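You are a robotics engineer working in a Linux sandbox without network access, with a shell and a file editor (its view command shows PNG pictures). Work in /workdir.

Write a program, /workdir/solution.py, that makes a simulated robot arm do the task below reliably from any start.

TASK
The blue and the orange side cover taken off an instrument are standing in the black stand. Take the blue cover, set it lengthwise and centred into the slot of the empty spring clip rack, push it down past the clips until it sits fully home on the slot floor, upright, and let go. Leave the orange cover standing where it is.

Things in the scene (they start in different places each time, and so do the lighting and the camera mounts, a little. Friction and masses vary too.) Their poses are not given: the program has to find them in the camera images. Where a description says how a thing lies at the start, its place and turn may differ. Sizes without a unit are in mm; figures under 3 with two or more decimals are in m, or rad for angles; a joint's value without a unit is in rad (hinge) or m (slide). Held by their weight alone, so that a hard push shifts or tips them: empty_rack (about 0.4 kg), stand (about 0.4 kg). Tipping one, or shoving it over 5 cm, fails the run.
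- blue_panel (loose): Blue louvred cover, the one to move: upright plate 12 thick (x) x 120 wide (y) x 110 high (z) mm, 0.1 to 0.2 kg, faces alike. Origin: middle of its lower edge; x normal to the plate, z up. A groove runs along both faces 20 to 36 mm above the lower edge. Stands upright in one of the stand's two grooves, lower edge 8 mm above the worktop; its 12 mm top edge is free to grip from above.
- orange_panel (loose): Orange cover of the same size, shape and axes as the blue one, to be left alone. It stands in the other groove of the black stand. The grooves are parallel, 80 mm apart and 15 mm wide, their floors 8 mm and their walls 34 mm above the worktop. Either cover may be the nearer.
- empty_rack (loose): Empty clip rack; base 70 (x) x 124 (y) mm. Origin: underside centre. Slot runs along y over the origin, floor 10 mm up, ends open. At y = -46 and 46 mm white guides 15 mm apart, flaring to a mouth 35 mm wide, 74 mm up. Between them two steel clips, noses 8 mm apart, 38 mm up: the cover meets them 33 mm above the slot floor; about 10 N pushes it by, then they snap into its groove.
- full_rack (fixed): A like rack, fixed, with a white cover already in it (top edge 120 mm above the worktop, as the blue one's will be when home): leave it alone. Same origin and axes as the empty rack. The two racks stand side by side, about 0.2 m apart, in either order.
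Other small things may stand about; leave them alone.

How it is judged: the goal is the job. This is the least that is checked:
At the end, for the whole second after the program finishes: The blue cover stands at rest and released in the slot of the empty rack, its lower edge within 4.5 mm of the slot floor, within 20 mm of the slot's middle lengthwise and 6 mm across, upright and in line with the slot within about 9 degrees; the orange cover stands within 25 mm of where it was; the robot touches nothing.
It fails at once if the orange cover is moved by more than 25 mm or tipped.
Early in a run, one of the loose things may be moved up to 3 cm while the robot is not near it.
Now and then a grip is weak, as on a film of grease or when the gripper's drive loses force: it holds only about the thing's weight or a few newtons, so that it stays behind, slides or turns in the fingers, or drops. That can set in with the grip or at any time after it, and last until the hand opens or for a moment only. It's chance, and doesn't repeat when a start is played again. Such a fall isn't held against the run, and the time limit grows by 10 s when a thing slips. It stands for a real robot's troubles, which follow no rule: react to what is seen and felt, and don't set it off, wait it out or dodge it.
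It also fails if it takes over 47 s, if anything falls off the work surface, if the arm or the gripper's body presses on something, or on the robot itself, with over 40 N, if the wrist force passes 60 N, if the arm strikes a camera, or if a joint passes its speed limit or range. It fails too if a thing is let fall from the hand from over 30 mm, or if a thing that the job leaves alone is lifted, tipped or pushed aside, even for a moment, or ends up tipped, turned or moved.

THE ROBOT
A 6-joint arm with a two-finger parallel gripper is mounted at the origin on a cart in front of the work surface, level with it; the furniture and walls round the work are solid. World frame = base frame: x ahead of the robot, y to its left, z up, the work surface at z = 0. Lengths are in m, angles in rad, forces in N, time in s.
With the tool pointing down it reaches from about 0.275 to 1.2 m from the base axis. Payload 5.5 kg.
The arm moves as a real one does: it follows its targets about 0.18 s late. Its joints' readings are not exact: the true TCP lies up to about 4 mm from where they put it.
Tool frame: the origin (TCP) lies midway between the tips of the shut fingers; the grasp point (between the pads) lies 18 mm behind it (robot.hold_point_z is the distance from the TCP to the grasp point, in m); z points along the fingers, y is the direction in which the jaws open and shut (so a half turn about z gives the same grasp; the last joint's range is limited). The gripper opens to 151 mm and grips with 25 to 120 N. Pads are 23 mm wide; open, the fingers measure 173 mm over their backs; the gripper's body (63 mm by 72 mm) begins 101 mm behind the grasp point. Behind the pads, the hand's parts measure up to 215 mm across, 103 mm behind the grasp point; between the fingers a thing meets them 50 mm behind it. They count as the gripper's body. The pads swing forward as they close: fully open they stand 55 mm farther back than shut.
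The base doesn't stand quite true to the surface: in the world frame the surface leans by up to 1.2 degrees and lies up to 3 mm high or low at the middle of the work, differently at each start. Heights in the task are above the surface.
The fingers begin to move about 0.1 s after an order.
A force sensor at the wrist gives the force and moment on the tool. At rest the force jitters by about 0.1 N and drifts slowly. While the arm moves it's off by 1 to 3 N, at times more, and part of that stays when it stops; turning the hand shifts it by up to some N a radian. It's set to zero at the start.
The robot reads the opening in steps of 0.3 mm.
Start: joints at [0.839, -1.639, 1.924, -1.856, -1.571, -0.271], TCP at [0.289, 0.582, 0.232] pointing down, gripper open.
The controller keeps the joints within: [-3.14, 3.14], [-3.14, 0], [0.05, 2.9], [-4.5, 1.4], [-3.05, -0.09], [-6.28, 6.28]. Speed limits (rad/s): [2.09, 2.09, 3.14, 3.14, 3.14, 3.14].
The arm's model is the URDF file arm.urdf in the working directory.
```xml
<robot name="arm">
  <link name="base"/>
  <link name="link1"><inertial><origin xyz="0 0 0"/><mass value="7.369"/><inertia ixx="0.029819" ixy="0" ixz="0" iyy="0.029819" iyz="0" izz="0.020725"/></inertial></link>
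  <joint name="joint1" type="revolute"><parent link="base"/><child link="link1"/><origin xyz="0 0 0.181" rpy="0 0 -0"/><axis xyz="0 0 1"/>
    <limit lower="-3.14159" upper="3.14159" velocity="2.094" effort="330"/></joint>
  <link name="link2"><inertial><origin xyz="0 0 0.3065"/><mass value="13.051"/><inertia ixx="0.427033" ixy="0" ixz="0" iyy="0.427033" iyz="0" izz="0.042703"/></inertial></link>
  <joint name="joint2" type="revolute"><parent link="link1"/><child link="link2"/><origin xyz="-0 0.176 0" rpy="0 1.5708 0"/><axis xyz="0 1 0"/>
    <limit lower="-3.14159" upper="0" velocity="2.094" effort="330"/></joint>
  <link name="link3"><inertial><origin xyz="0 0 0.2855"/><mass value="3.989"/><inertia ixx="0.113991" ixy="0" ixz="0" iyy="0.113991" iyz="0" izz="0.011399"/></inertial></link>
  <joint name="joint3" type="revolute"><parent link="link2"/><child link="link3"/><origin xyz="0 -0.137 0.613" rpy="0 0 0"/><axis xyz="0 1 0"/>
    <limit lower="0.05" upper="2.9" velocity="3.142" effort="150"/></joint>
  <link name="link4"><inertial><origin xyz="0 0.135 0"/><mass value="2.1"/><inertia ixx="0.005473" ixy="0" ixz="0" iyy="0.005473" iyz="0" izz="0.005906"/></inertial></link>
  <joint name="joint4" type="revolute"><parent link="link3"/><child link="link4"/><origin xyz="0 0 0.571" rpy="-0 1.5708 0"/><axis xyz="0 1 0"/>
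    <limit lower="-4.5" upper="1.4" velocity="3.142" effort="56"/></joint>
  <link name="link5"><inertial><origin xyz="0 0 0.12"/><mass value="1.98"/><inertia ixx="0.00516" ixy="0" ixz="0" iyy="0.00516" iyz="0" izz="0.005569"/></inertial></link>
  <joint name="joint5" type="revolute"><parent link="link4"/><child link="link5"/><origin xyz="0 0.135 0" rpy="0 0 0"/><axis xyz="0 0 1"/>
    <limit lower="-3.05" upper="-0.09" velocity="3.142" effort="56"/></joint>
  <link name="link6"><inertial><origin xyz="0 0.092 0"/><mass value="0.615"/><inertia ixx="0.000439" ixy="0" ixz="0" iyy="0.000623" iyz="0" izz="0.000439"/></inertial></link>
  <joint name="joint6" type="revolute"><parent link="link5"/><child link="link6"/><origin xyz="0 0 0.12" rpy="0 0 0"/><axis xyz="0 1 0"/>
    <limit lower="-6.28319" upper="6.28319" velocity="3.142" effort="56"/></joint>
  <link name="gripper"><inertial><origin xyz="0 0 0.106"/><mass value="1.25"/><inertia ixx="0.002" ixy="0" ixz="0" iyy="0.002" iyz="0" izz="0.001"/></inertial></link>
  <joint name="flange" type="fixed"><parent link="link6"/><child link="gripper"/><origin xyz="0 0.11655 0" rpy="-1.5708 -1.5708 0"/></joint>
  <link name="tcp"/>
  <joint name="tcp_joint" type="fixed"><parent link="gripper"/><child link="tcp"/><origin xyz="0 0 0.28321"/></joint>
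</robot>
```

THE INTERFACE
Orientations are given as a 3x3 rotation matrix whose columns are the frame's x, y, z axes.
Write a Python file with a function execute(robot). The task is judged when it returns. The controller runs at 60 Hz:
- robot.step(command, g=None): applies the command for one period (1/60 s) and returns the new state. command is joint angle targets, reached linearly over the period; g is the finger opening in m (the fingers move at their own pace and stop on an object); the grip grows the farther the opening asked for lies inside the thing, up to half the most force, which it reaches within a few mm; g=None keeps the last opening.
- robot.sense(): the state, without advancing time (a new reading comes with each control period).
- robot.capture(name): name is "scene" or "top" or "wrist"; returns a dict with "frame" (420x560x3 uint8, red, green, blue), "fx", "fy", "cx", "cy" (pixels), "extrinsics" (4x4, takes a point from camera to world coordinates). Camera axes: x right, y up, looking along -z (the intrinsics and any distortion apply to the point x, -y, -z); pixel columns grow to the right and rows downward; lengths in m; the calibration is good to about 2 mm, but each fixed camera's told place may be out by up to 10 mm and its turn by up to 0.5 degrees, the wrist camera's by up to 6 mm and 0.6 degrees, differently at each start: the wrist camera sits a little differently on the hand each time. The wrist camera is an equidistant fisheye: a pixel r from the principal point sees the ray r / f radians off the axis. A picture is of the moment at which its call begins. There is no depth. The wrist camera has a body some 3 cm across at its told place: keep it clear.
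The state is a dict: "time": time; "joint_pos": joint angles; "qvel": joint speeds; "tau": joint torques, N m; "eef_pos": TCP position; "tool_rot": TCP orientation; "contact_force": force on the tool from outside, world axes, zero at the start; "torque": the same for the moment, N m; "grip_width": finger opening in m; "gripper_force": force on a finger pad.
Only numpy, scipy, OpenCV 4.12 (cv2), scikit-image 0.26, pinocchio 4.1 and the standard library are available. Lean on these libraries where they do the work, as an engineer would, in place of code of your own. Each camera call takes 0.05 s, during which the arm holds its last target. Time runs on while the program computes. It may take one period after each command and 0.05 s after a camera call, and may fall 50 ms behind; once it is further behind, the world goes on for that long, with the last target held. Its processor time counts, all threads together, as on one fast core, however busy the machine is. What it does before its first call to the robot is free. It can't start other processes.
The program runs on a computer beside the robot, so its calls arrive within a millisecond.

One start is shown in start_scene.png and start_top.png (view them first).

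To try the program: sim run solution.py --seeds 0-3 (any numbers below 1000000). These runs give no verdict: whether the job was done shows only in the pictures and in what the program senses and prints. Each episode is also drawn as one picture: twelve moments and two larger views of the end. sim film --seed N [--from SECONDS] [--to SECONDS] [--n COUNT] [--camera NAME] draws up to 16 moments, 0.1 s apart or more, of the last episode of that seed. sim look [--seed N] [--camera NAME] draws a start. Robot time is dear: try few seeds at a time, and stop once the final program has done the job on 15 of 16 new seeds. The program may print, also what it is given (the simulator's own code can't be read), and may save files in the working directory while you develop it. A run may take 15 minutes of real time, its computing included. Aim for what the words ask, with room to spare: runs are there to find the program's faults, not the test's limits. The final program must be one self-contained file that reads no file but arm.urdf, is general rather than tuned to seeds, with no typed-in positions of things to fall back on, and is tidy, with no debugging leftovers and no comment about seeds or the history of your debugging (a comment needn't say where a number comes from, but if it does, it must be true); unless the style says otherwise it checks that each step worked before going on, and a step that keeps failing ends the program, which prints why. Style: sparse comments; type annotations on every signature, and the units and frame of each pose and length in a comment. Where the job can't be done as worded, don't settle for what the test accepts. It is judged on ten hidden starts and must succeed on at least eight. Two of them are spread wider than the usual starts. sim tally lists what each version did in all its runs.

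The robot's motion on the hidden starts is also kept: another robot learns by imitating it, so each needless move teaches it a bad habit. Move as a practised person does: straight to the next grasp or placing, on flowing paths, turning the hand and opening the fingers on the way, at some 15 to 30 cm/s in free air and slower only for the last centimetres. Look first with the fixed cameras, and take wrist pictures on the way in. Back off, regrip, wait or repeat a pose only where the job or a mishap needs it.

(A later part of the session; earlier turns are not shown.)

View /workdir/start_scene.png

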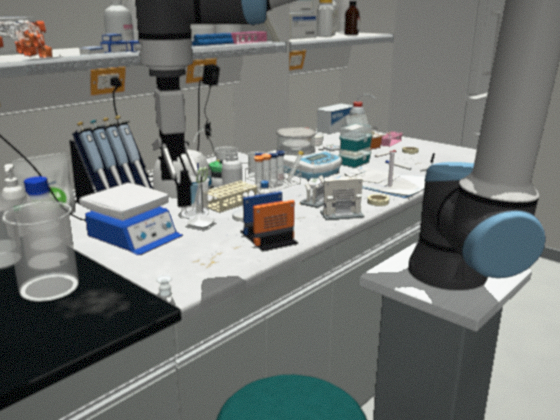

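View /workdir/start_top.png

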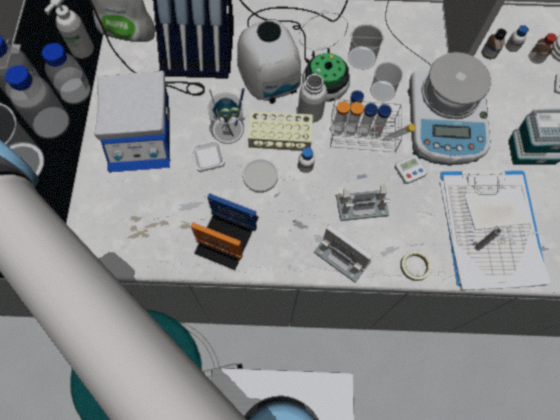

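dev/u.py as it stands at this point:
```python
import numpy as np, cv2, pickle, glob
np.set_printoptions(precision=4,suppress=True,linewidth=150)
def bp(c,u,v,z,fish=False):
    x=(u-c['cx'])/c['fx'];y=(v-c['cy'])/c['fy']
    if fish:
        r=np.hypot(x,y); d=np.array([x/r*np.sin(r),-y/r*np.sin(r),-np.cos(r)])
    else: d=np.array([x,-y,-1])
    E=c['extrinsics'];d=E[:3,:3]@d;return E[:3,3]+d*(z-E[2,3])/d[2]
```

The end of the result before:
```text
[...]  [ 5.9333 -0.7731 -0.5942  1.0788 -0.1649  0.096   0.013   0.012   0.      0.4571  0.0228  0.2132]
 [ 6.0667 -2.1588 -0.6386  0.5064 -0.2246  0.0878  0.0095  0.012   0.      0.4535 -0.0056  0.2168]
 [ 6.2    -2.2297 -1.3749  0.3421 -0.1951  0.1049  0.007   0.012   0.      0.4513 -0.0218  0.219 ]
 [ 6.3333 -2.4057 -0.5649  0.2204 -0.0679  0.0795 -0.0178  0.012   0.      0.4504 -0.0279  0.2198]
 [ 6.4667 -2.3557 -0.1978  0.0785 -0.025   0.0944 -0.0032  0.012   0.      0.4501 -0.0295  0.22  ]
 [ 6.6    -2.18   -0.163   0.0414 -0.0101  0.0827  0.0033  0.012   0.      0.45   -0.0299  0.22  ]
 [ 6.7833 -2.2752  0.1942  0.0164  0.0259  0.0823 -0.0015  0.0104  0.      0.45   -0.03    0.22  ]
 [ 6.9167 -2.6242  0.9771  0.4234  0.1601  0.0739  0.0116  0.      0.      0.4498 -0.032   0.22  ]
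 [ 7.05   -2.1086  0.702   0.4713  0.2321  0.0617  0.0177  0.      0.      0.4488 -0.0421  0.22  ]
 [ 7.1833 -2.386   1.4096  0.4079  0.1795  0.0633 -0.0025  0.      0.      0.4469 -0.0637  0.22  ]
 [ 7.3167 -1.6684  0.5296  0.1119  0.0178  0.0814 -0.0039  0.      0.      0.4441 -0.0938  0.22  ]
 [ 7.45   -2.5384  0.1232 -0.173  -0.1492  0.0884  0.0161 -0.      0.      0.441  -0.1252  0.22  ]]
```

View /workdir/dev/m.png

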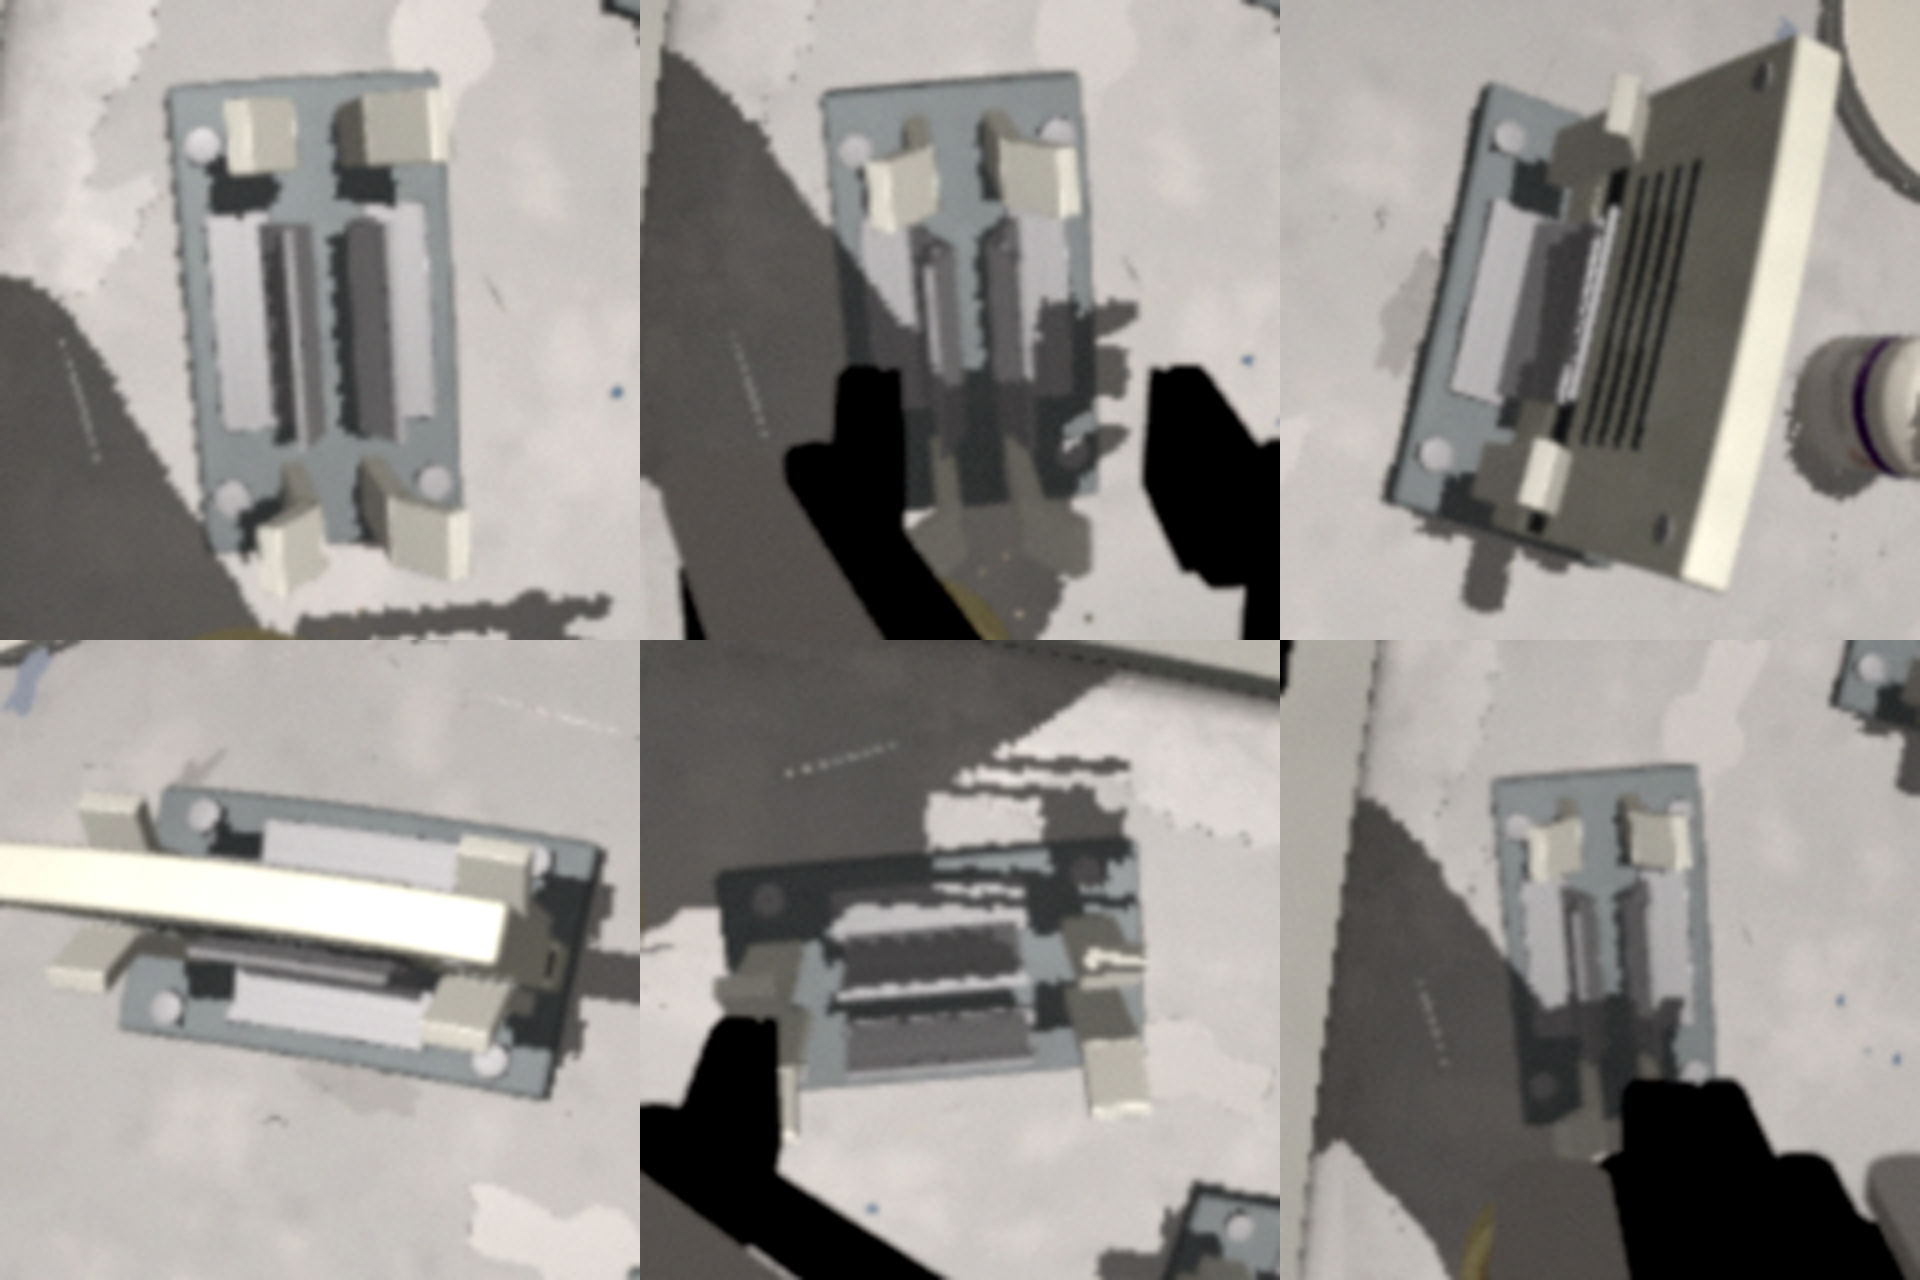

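```bash
cd /workdir; python3 -c "
import sys;sys.path.insert(0,'dev')
from u import *
sh,log=pickle.load(open('data/p1.pkl','rb'))
S={t:c for t,s,c in sh}
def ch(f):
    L=np.log(cv2.GaussianBlur(f.astype('f4'),(0,0),1.0)+4); L-=L.mean(2,keepdims=True); L-=np.median(L.reshape(-1,3),0); return np.clip(128+L*1500,0,255).astype('u1')
def cr(t,u,v,r=80):
    f=S[t]['frame'][...,::-1]; f=cv2.copyMakeBorder(f,100,100,100,100,0)[v-r+100:v+r+100,u-r+100:u+r+100]
    return cv2.resize(ch(f),(480,480),interpolation=cv2.INTER_CUBIC)
T=[cv2.resize(ch(cv2.imread(f'pics/look_{i}.png')[120:280,220:460]),(640,426)) for i in range(1,7)]
cv2.imwrite('dev/m.png',np.vstack([np.hstack([cr('r3',320,140),cr('r2',305,205),cr('r6',295,210),cr('r1',300,185)]),np.hstack(T[:3]),np.hstack(T[3:])]))
"
```

View /workdir/dev/m.png

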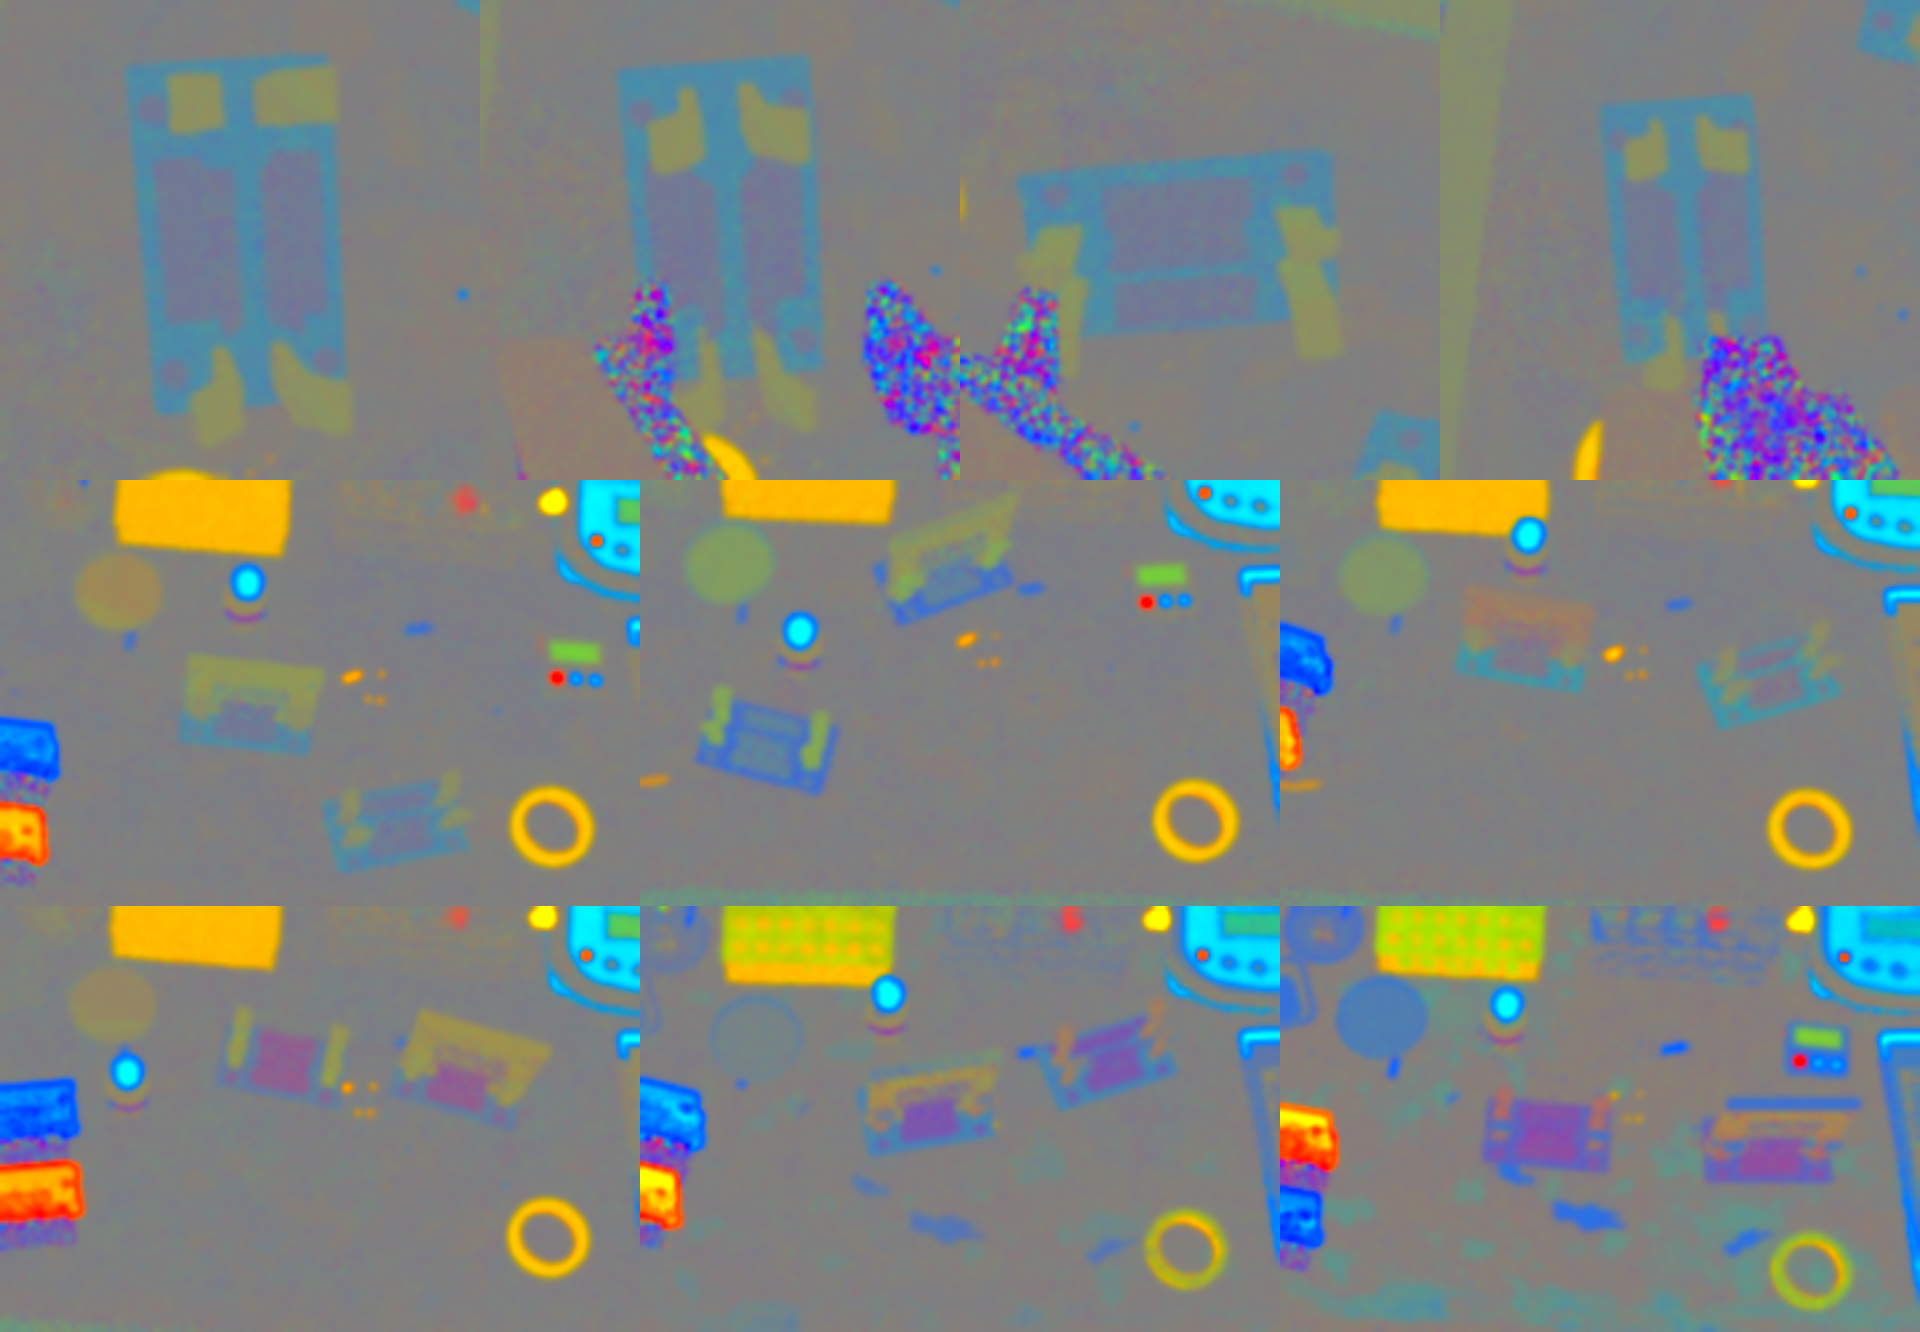

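```bash
cd /workdir; cat > dev/geo.py <<'E'
import sys;sys.path.insert(0,'dev')
from u import *
from scipy.optimize import least_squares
from scipy.spatial.transform import Rotation as Ro
import itertools,time
sh,log=pickle.load(open('data/p1.pkl','rb'))
S={t:(s,c) for t,s,c in sh}
def proj(c,P):
    E=c['extrinsics'];d=(P-E[:3,3])@E[:3,:3];r=np.hypot(d[...,0],d[...,1])+1e-12;k=np.arctan2(r,-d[...,2])/r
    return np.stack([c['cx']+c['fx']*k*d[...,0],c['cy']-c['fy']*k*d[...,1]],-1)
def prism(prof,y0,y1): return np.array([(x,y,z) for x,z in prof for y in(y0,y1)])
g0=dict(gw=8,gt=4,kz=50,mx=17.5,mz=74,px0=10,px1=29,py=28,cy=25,cx0=12,cx1=10,cz=48,ct=2,sx=27,sy=48,sr=4.5,kx=4,tz=0,cx2=14,nz=38)
def parts(g):
    P=[[(0,prism([(-35,0),(35,0),(35,10),(-35,10)],-62,62))],[],[]]
    for sx in(1,-1):
        m=np.array([sx,1,1])
        P[1].append((2,m*prism([(g['px0'],11),(g['px1'],11)],-g['py'],g['py'])))
        P[2].append((2,m*prism([(g['cx0'],10),(g['cx0']+g['ct'],10),(4,g['nz']),(g['cx1'],g['cz']),(g['cx2'],g['cz'])],-g['cy'],g['cy'])))
        for y in(46,-46):
            P[1].append((2,m*np.array([(g['sx']+g['sr']*np.cos(a),np.sign(y)*g['sy']+g['sr']*np.sin(a),11) for a in np.arange(8)*np.pi/4])))
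            P[2].append((1,m*prism([(7.5,10),(7.5+g['gt'],10),(7.5+g['gt'],g['kz']),(7.5,g['kz'])],y-g['gw'],y+g['gw'])))
            P[2].append((1,m*prism([(7.5,g['kz']),(7.5+g['kx'],g['kz']+g['tz']),(g['mx']+g['kx'],g['mz']+g['tz']),(g['mx'],g['mz'])],y-g['gw'],y+g['gw'])))
    return P
def render(c,pose,g,o,N=150,ss=6):
    R=Ro.from_euler('z',pose[3]).as_matrix();im=np.zeros((N*ss,N*ss,3),'u1');C=(c['extrinsics'][:3,3]-pose[:3]/1e3)@R*1e3
    for L in parts(g):
        for k,V in sorted(L,key=lambda p:-np.linalg.norm(p[1].mean(0)-C)):
            uv=(proj(c,(V@R.T+pose[:3])/1e3)-o+.5)*ss-.5
            cv2.fillConvexPoly(im,cv2.convexHull(np.round(uv*16).astype('i4')),[255*(k==j) for j in range(3)],8,4)
    return cv2.GaussianBlur(cv2.resize(im,(N,N),interpolation=cv2.INTER_AREA).astype('f4')/255,(0,0),1.2)
V=[]
for t,(u,v) in dict(r1=(300,185),r2=(305,205),r3=(320,140),r4=(318,190),r5=(305,235),r6=(295,210)).items():
    c=S[t][1];o=np.array([u-75,v-75]);f=cv2.GaussianBlur(c['frame'].astype('f4'),(0,0),.7)[o[1]:o[1]+150,o[0]:o[0]+150]
    L=np.log(f+2);L-=L.mean(2,keepdims=True);L-=np.median(L.reshape(-1,3),0)
    w=cv2.erode(((f.mean(2)>25)&(np.abs(L).max(2)<.13)).astype('u1'),np.ones((5,5)))
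    V.append((c,o,L,w,bp(c,u,v,.02,True)))
def res(pose,g,v):
    c,o,L,w,_=v;A=np.c_[render(c,pose,g,o).reshape(-1,3),np.ones(150*150)]*w.reshape(-1,1);b=L.reshape(-1,3)*w.reshape(-1,1)
    return (A@np.linalg.lstsq(A,b,rcond=None)[0]-b).ravel()
def gn(f,x,h,n=10):
    for i in range(n):
        r=f(x);J=np.array([(f(x+d)-f(x-d))/2 for d in np.diag(h)]).T
        x=x-h*np.clip(np.linalg.solve(J.T@J+1e-4*np.eye(len(x)),J.T@r),-5,5)
    return x
poses=[];hp=np.array([.6,.6,2,.01])
for v in V:
    best=min(((np.sum(res(p,g0,v)**2),tuple(p)) for p in [np.r_[v[4][:2]*1e3+(dx,dy),0,.2] for dx in(-12,-6,0,6,12) for dy in(-12,-6,0,6,12)]))
    poses.append(gn(lambda p:res(p,g0,v),np.array(best[1]),hp));print(poses[-1])
g=np.array(list(g0.values()),float)
for it in range(4):
    g=gn(lambda x:np.concatenate([res(p,dict(zip(g0,x)),v) for p,v in zip(poses,V)]),g,np.ones(len(g))*.7,2)
    G=dict(zip(g0,g));poses=[gn(lambda p:res(p,G,v),p,hp,3) for p,v in zip(poses,V)]
print({k:round(float(x),1) for k,x in G.items()});print(np.array(poses))
cv2.imwrite('dev/m.png',cv2.resize(np.vstack([np.hstack([np.clip(128+1500*v[2][...,::-1],0,255) for v in V]),np.hstack([render(v[0],p,G,v[1])*255 for p,v in zip(poses,V)]),np.hstack([np.clip(128+1500*res(p,G,v).reshape(150,150,3),0,255) for p,v in zip(poses,V)])]).astype('u1'),None,fx=2,fy=2))
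E
time python3 dev/geo.py
python3 -c "
import sys;sys.path.insert(0,'dev')
from u import *
sh,log=pickle.load(open('data/p1.pkl','rb'))
for l in log[70:104]: print(round(l[2]['time'],3),l[0][0].round(4),l[2]['joint_pos'][0].round(4),l[2]['qvel'][0].round(3),l[2]['contact_force'])
S={t:(s,c) for t,s,c in sh}
def cr(t): return cv2.resize(np.clip(S[t][1]['frame'][190:340,140:540,::-1]*2.,0,255).astype('u1'),None,fx=4,fy=4,interpolation=cv2.INTER_NEAREST)
cv2.imwrite('dev/m2.png',np.vstack([cr('start'),cr('r2'),cr('r0')]))
print(S['start'][1]['frame'][240:262,180:205,1])
"
```

View /workdir/dev/m.png

View /workdir/dev/m2.png

```text
[ 438.0938 -187.6202   -2.6837    0.2595]
[ 438.798  -186.8985   -1.9163    0.2609]
[ 438.6672 -186.1903   -2.8307    0.2602]
[ 434.0807 -184.5374   -3.4087    0.2719]
[ 433.1364 -185.0672   -2.6277    0.2753]
[ 441.9419 -182.5875   -1.9813    0.2577]
{'gw': 7.8, 'gt': 6.3, 'kz': 56.6, 'mx': 20.5, 'mz': 75.0, 'px0': 11.9, 'px1': 28.6, 'py': 28.8, 'cy': 25.0, 'cx0': 12.4, 'cx1': 10.6, 'cz': 56.4, 'ct': -0.9, 'sx': 27.4, 'sy': 46.5, 'sr': 5.4, 'kx': 3.5, 'tz': -4.7, 'cx2': 12.5, 'nz': 39.4}
[[ 438.4694 -188.2647   -5.42      0.2615]
 [ 439.1078 -187.6793   -4.5262    0.2594]
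 [ 438.8154 -186.3209   -2.4136    0.2584]
 [ 433.9831 -184.7187   -3.8538    0.2702]
 [ 432.6787 -185.2852   -3.2519    0.2739]
 [ 442.4999 -182.4818   -3.2614    0.2593]]
1.333 0.3307 0.4653 -0.754 [-1.9619  0.4932 -0.5408]
1.35 0.3184 0.4528 -0.759 [-1.2199  1.1168 -1.7869]
1.367 0.3062 0.4401 -0.759 [-0.7794  2.0727 -1.0406]
1.383 0.2942 0.4275 -0.757 [ 0.1417  1.6778 -0.0082]
1.4 0.2824 0.4148 -0.756 [-0.6018  1.6406 -0.6474]
1.417 0.2708 0.4022 -0.755 [-1.1779  0.0237 -1.2861]
1.433 0.2594 0.3896 -0.75 [-0.1927 -1.069  -0.5612]
1.45 0.2483 0.3771 -0.748 [-0.6759 -1.3565 -0.2205]
1.467 0.2374 0.3647 -0.743 [-0.4131 -0.204  -0.3979]
1.483 0.2267 0.3524 -0.739 [-0.1913  0.2152  0.3817]
1.55 0.2164 0.3048 -0.661 [ 0.4215 -1.4948  0.1399]
1.567 0.2063 0.2942 -0.604 [ 0.0727 -2.7401 -0.1436]
1.583 0.1965 0.2846 -0.55 [ 0.61   -1.4721  0.2023]
1.6 0.1871 0.2757 -0.518 [-0.1882 -0.0281  0.0191]
1.617 0.1779 0.2672 -0.504 [-0.8618  0.304   0.478 ]
1.633 0.1691 0.2588 -0.499 [-0.6791  0.0009  0.8255]
1.65 0.1605 0.2505 -0.5 [-0.6277  1.0792  0.5351]
1.667 0.1524 0.2422 -0.501 [-0.6093 -0.0618 -0.0708]
1.683 0.1445 0.2338 -0.506 [-1.4043  0.2132 -0.3567]
1.7 0.137 0.2253 -0.505 [-1.1309  0.2699 -0.2194]
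1.717 0.1298 0.217 -0.506 [-0.4267  1.4584 -0.3423]
1.733 0.123 0.2085 -0.504 [-0.0566  0.798  -0.2284]
1.75 0.1165 0.2002 -0.497 [-0.9466  0.8218 -0.5864]
1.767 0.1104 0.1919 -0.493 [-1.0834  1.2556 -0.8914]
1.783 0.1046 0.1837 -0.487 [-2.2641  0.3551 -0.3748]
1.8 0.0992 0.1757 -0.476 [-1.3099  0.0505 -0.4542]
1.817 0.0941 0.1678 -0.464 [-0.8546 -0.0796 -0.8563]
1.833 0.0893 0.1602 -0.453 [-0.7702 -0.1368 -0.1285]
1.85 0.0849 0.1528 -0.44 [-0.0274 -0.7327 -0.5915]
1.867 0.0808 0.1457 -0.423 [-0.2203 -0.5627 -0.2079]
1.883 0.077 0.1386 -0.408 [-0.2271 -0.7896 -0.4897]
1.9 0.0735 0.1319 -0.392 [-0.167  -0.941  -0.1085]
1.917 0.0704 0.1256 -0.377 [ 0.2164 -0.6718  0.1553]
1.933 0.0675 0.1195 -0.357 [ 0.2353 -0.5259  0.2426]
[[173 172 173 173 173 173 174 173 174 173 173 173 173 172 172 172 171 171 171 172 172 171 173 172 171]
 [173 172 173 173 173 174 174 173 173 173 173 172 174 172 173 173 172 172 172 172 171 173 172 171 172]
 [173 171 173 174 173 173 174 174 173 174 173 172 172 173 173 172 172 172 171 172 172 173 172 171 171]
 [172 172 172 174 174 173 174 173 173 173 173 171 172 172 172 173 172 172 171 171 172 172 172 172 172]
 [173 172 173 172 172 173 174 173 173 173 172 171 172 172 171 173 172 173 172 171 171 171 172 173 173]
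 [172 172 172 170 169 170 171 172 172 172 171 171 171 170 172 171 171 171 171 170 172 171 172 173 173]
 [172 169 159 149 146 149 150 151 152 152 153 153 156 164 167 161 155 157 156 160 170 171 171 172 172]
 [172 164 135  94  81  81  82  83  83  85  86  85  99 131 147 125  99  95 101 123 160 170 173 173 172]
 [168 151 110  53  25  20  22  21  21  21  20  24  37  81 113  91  49  35  48  99 157 171 172 172 173]
 [154 120  72  30  13  14  14  11  13  16  12  11  19  36  58  46  25  15  29  92 156 173 173 173 173]
 [122  76  33  15  14  14  12   9  16  14  10  13  12  14  16  14  14  11  25  88 156 172 173 174 174]
 [ 75  35  11  13  10  12  13  12  14  11  12  10   7   8  14  13   9   9  25  88 154 171 173 174 174]
 [ 35  15  13  14  15  11   9  14  15  17  12  10  14  11   9  15  14   7  21  86 155 173 174 173 174]
 [ 20   8  12  13  13  15  11  14  10   9  12  10  13  11  12   9  12  10  21  86 155 172 172 173 173]
 [ 15  14  14  12  14  16  13  11  13  10  11  10  14  12  12  11  12  10  20  84 154 172 172 173 173]
 [ 15  13  15  14  12  10  15  12   7  10  10  14  11  14   9  12  12  11  21  84 151 171 173 173 172]
 [ 11  11  11  10  12  11  14  11   8  11  11  10  14  15  13  13  14  13  17  72 136 165 172 172 172]
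 [ 12  10  10   8  15  10  14  11  13  12  11  15   9  10  13   9  10   8  13  42 101 158 171 172 172]
 [ 14  13  10   9   9  14   9  10  12  11   9  14  13   8   7  11  10  11  11  21  85 153 170 172 172]
 [ 11   9  13  12  13  12  13  13  11  12  14  12  13   8  10  14  14  13   8  21  84 151 169 173 172]
 [ 13  15  10  12  10   9  15  11   9   7  10  16   9  10  14  10  11  11  13  18  82 149 169 170 173]
 [ 13  10  12  12  13  12  13  14  16  11  16   7  12   8   8   9  11  11  10  18  82 149 169 171 171]]

real	0m14.757s
user	0m16.761s
sys	0m0.804s
```

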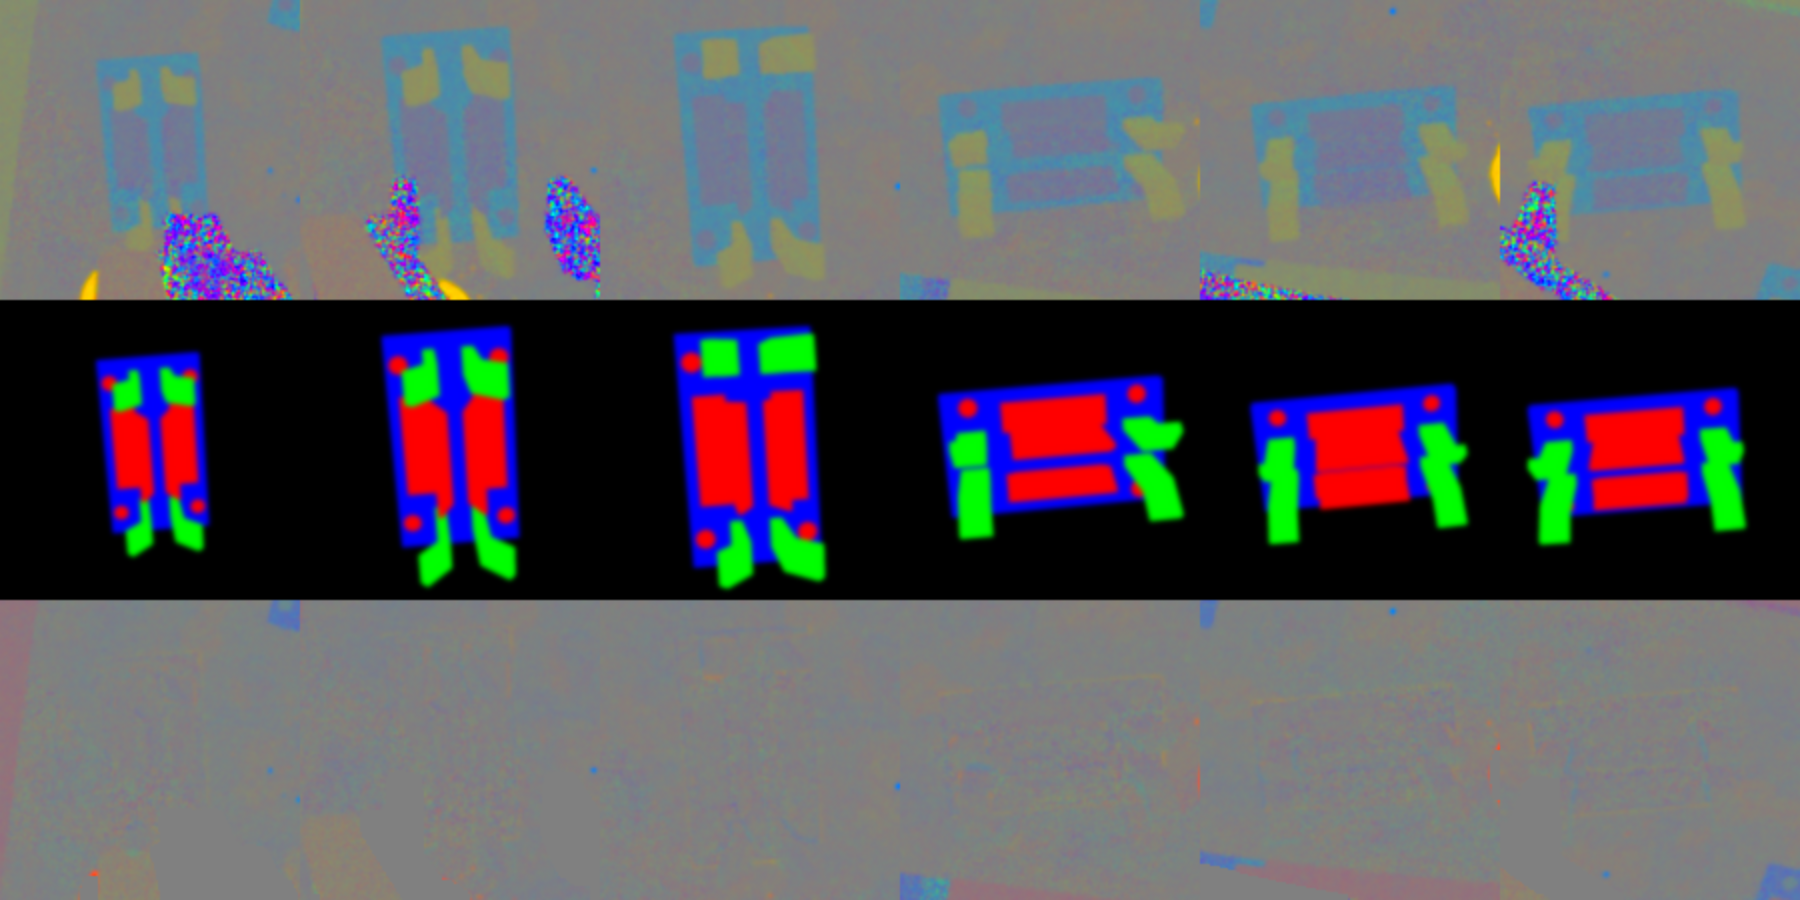

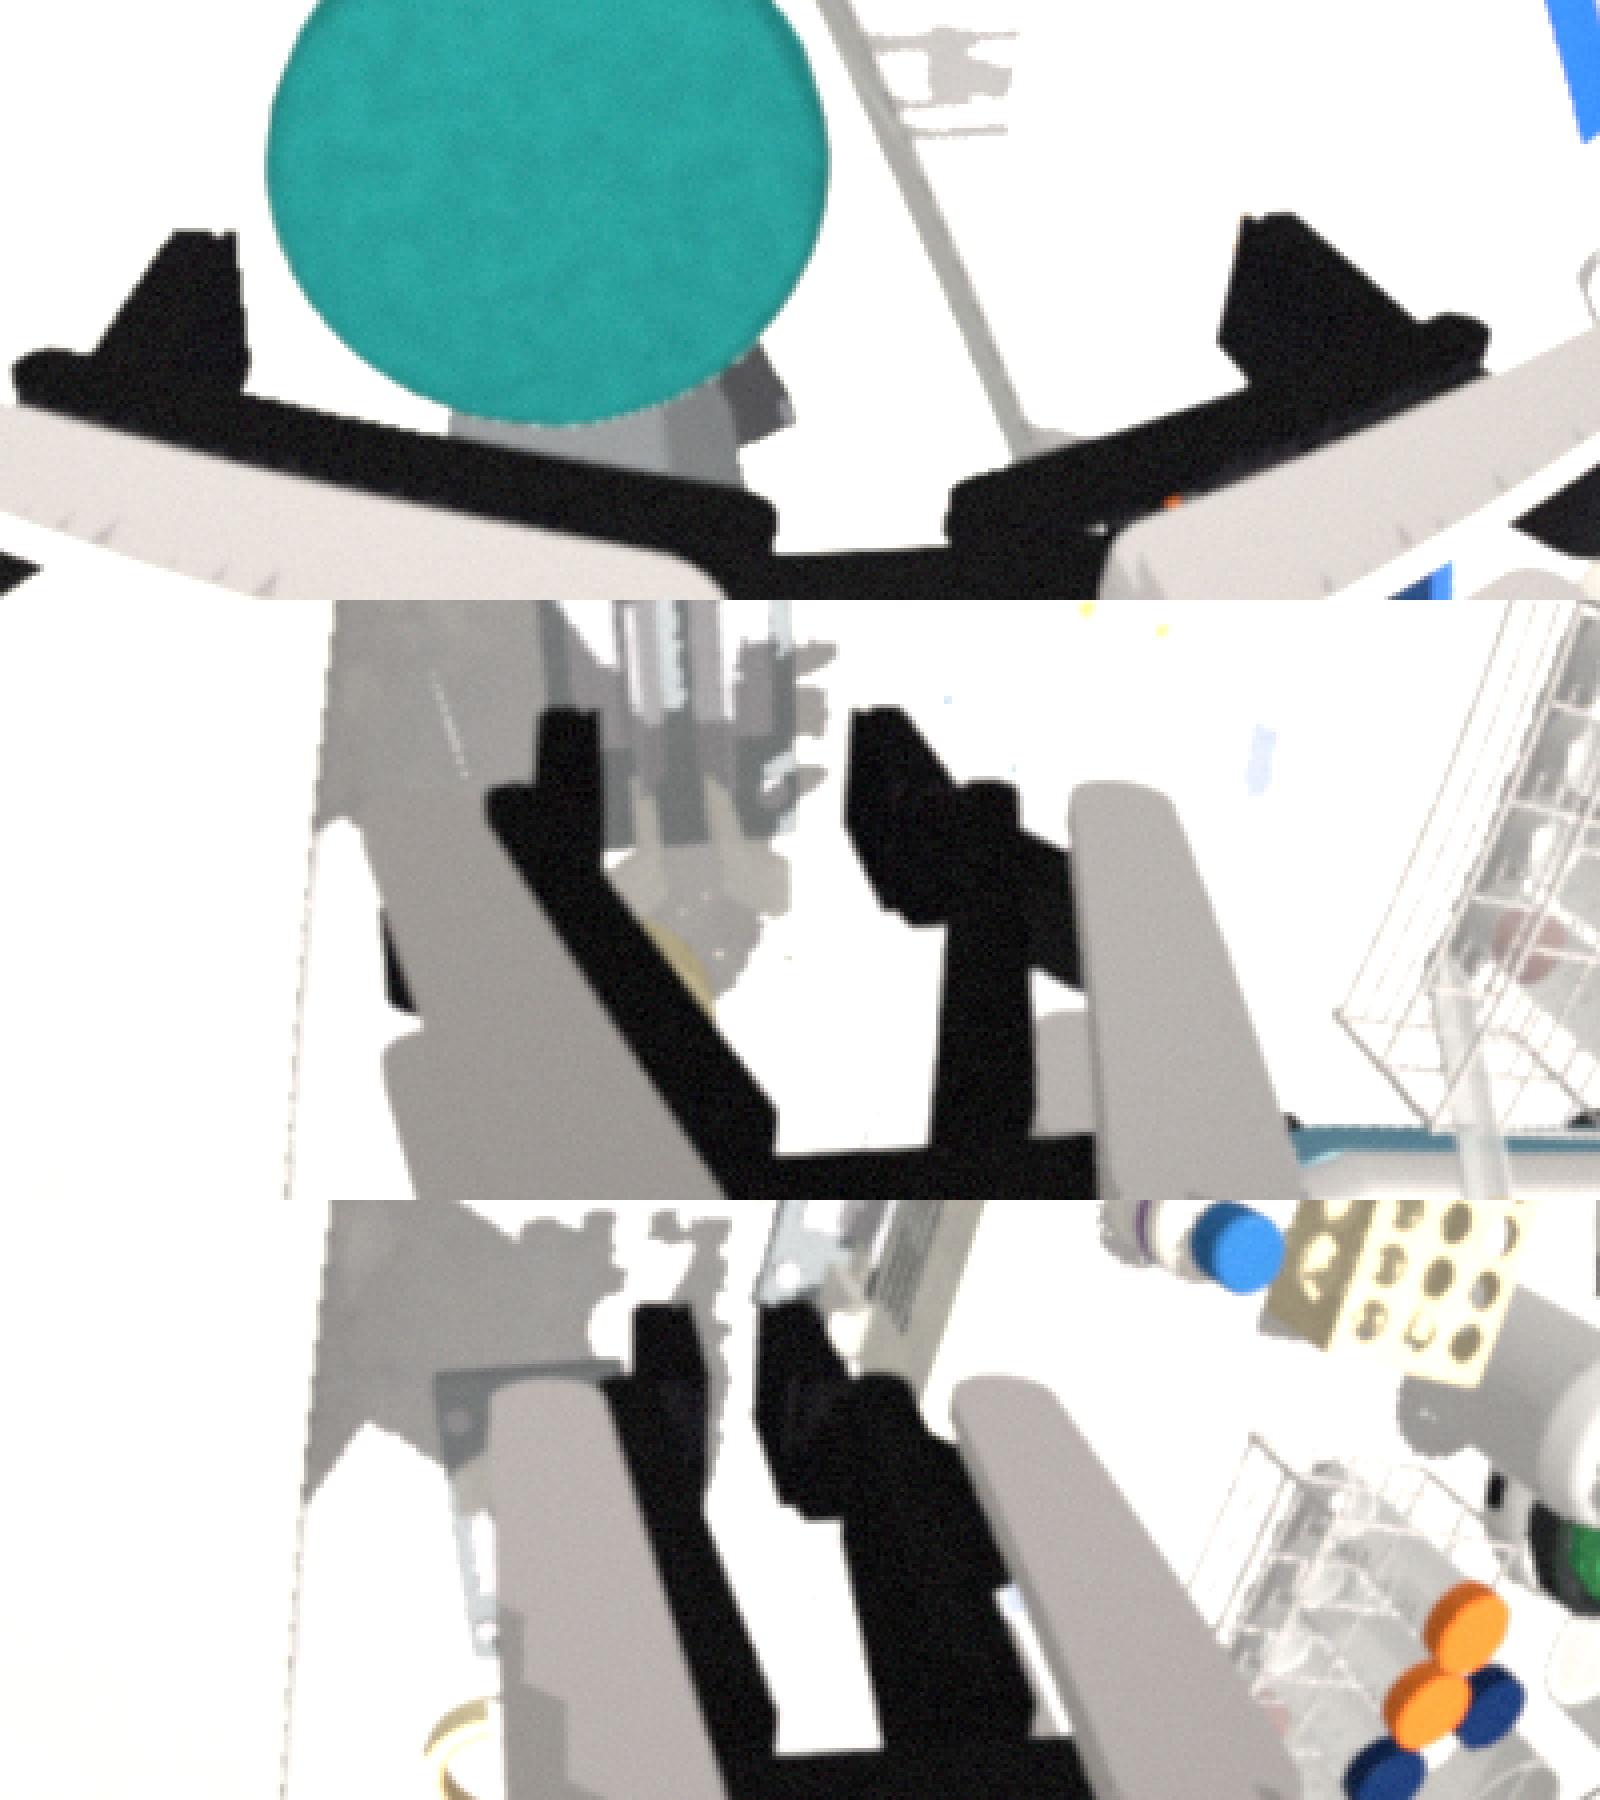

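```bash
cd /workdir; cat > dev/fing.py <<'E'
import sys;sys.path.insert(0,'dev')
from u import *
sh,log=pickle.load(open('data/p1.pkl','rb'))
S={t:(s,c) for t,s,c in sh}
def tool(t):
    s,c=S[t];T=np.eye(4);T[:3,:3]=s['tool_rot'];T[:3,3]=s['eef_pos'];return np.linalg.inv(T)@c['extrinsics']
def ray(t,u,v):
    c=S[t][1];x=(u-c['cx'])/c['fx'];y=(v-c['cy'])/c['fy'];r=np.hypot(x,y);d=np.array([x/r*np.sin(r),-y/r*np.sin(r),-np.cos(r)]);E=tool(t);return E[:3,3],E[:3,:3]@d
def pair(t,a,b):
    w=S[t][0]['grip_width'];o,d1=ray(t,*a);_,d2=ray(t,*b);k=w/(d2[1]/d2[2]-d1[1]/d1[2]);print(t,w,(o+k*d1/d1[2])*1e3,(o+k*d2/d2[2])*1e3)
pair('start',(199,247),(450.2,243));pair('r2',(289.3,216.7),(352.5,216.7))
print(tool('mid')-tool('start'))
for t,p in [('r2',(262,237)),('r2',(394,237)),('r2',(432,240)),('r2',(225,245)),('r0',(403,237))]:
    o,d=ray(t,*p);print(t,p,[(o+d*(z-o[2])/d[2]).round(4) for z in(-.04,-.055,-.07)])
# lag
t=np.array([l[2]['time'] for l in log]);qc=np.array([l[0] for l in log]);q=np.array([l[2]['joint_pos'] for l in log])
n=np.round(t*60).astype(int);idx=np.searchsorted(n,np.arange(n[0],n[-1]+1),'right')-1;U=qc[idx];U=U-U[0]
A=np.concatenate([np.stack([U[np.maximum(n-n[0]-k,0),j] for k in range(45)],1) for j in (0,1,2)]);b=np.concatenate([q[:,j]-qc[0,j] for j in(0,1,2)])
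print(np.linalg.lstsq(A,b,rcond=1e-6)[0].round(3))
E
python3 dev/fing.py
```

```text
start 0.15069600000000002 [  8.6046 -73.9326 -58.3774] [  9.4402  76.7634 -58.3774]
r2 0.045045 [  9.5843 -21.51    -8.9127] [ 9.4454 23.535  -8.9127]
[[-0.0001 -0.      0.0001 -0.    ]
 [-0.      0.      0.0001  0.    ]
 [ 0.0001  0.0001  0.      0.    ]
 [ 0.      0.      0.      0.    ]]
r2 (262, 237) [array([ 0.0073, -0.0387, -0.04  ]), array([ 0.0137, -0.0375, -0.055 ]), array([ 0.0201, -0.0364, -0.07  ])]
r2 (394, 237) [array([ 0.0065,  0.0451, -0.04  ]), array([ 0.013 ,  0.0395, -0.055 ]), array([ 0.0195,  0.0338, -0.07  ])]
r2 (432, 240) [array([ 0.0037,  0.0731, -0.04  ]), array([ 0.0104,  0.0651, -0.055 ]), array([ 0.0171,  0.0572, -0.07  ])]
r2 (225, 245) [array([ 0.0017, -0.0622, -0.04  ]), array([ 0.0086, -0.0592, -0.055 ]), array([ 0.0154, -0.0561, -0.07  ])]
r0 (403, 237) [array([ 0.0064,  0.0514, -0.04  ]), array([ 0.0129,  0.0452, -0.055 ]), array([ 0.0193,  0.039 , -0.07  ])]
[ 0.078 -0.175  0.055  0.219 -0.167  0.134  0.26  -0.133  0.135  0.235 -0.13   0.102  0.201 -0.134  0.076  0.171 -0.141  0.063  0.145 -0.144  0.059
  0.118 -0.128  0.034  0.108 -0.113  0.028  0.089 -0.099  0.017  0.084 -0.092  0.02   0.06  -0.07   0.018  0.047 -0.062  0.029  0.02  -0.038  0.022
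  0.009 -0.025  0.015]
```

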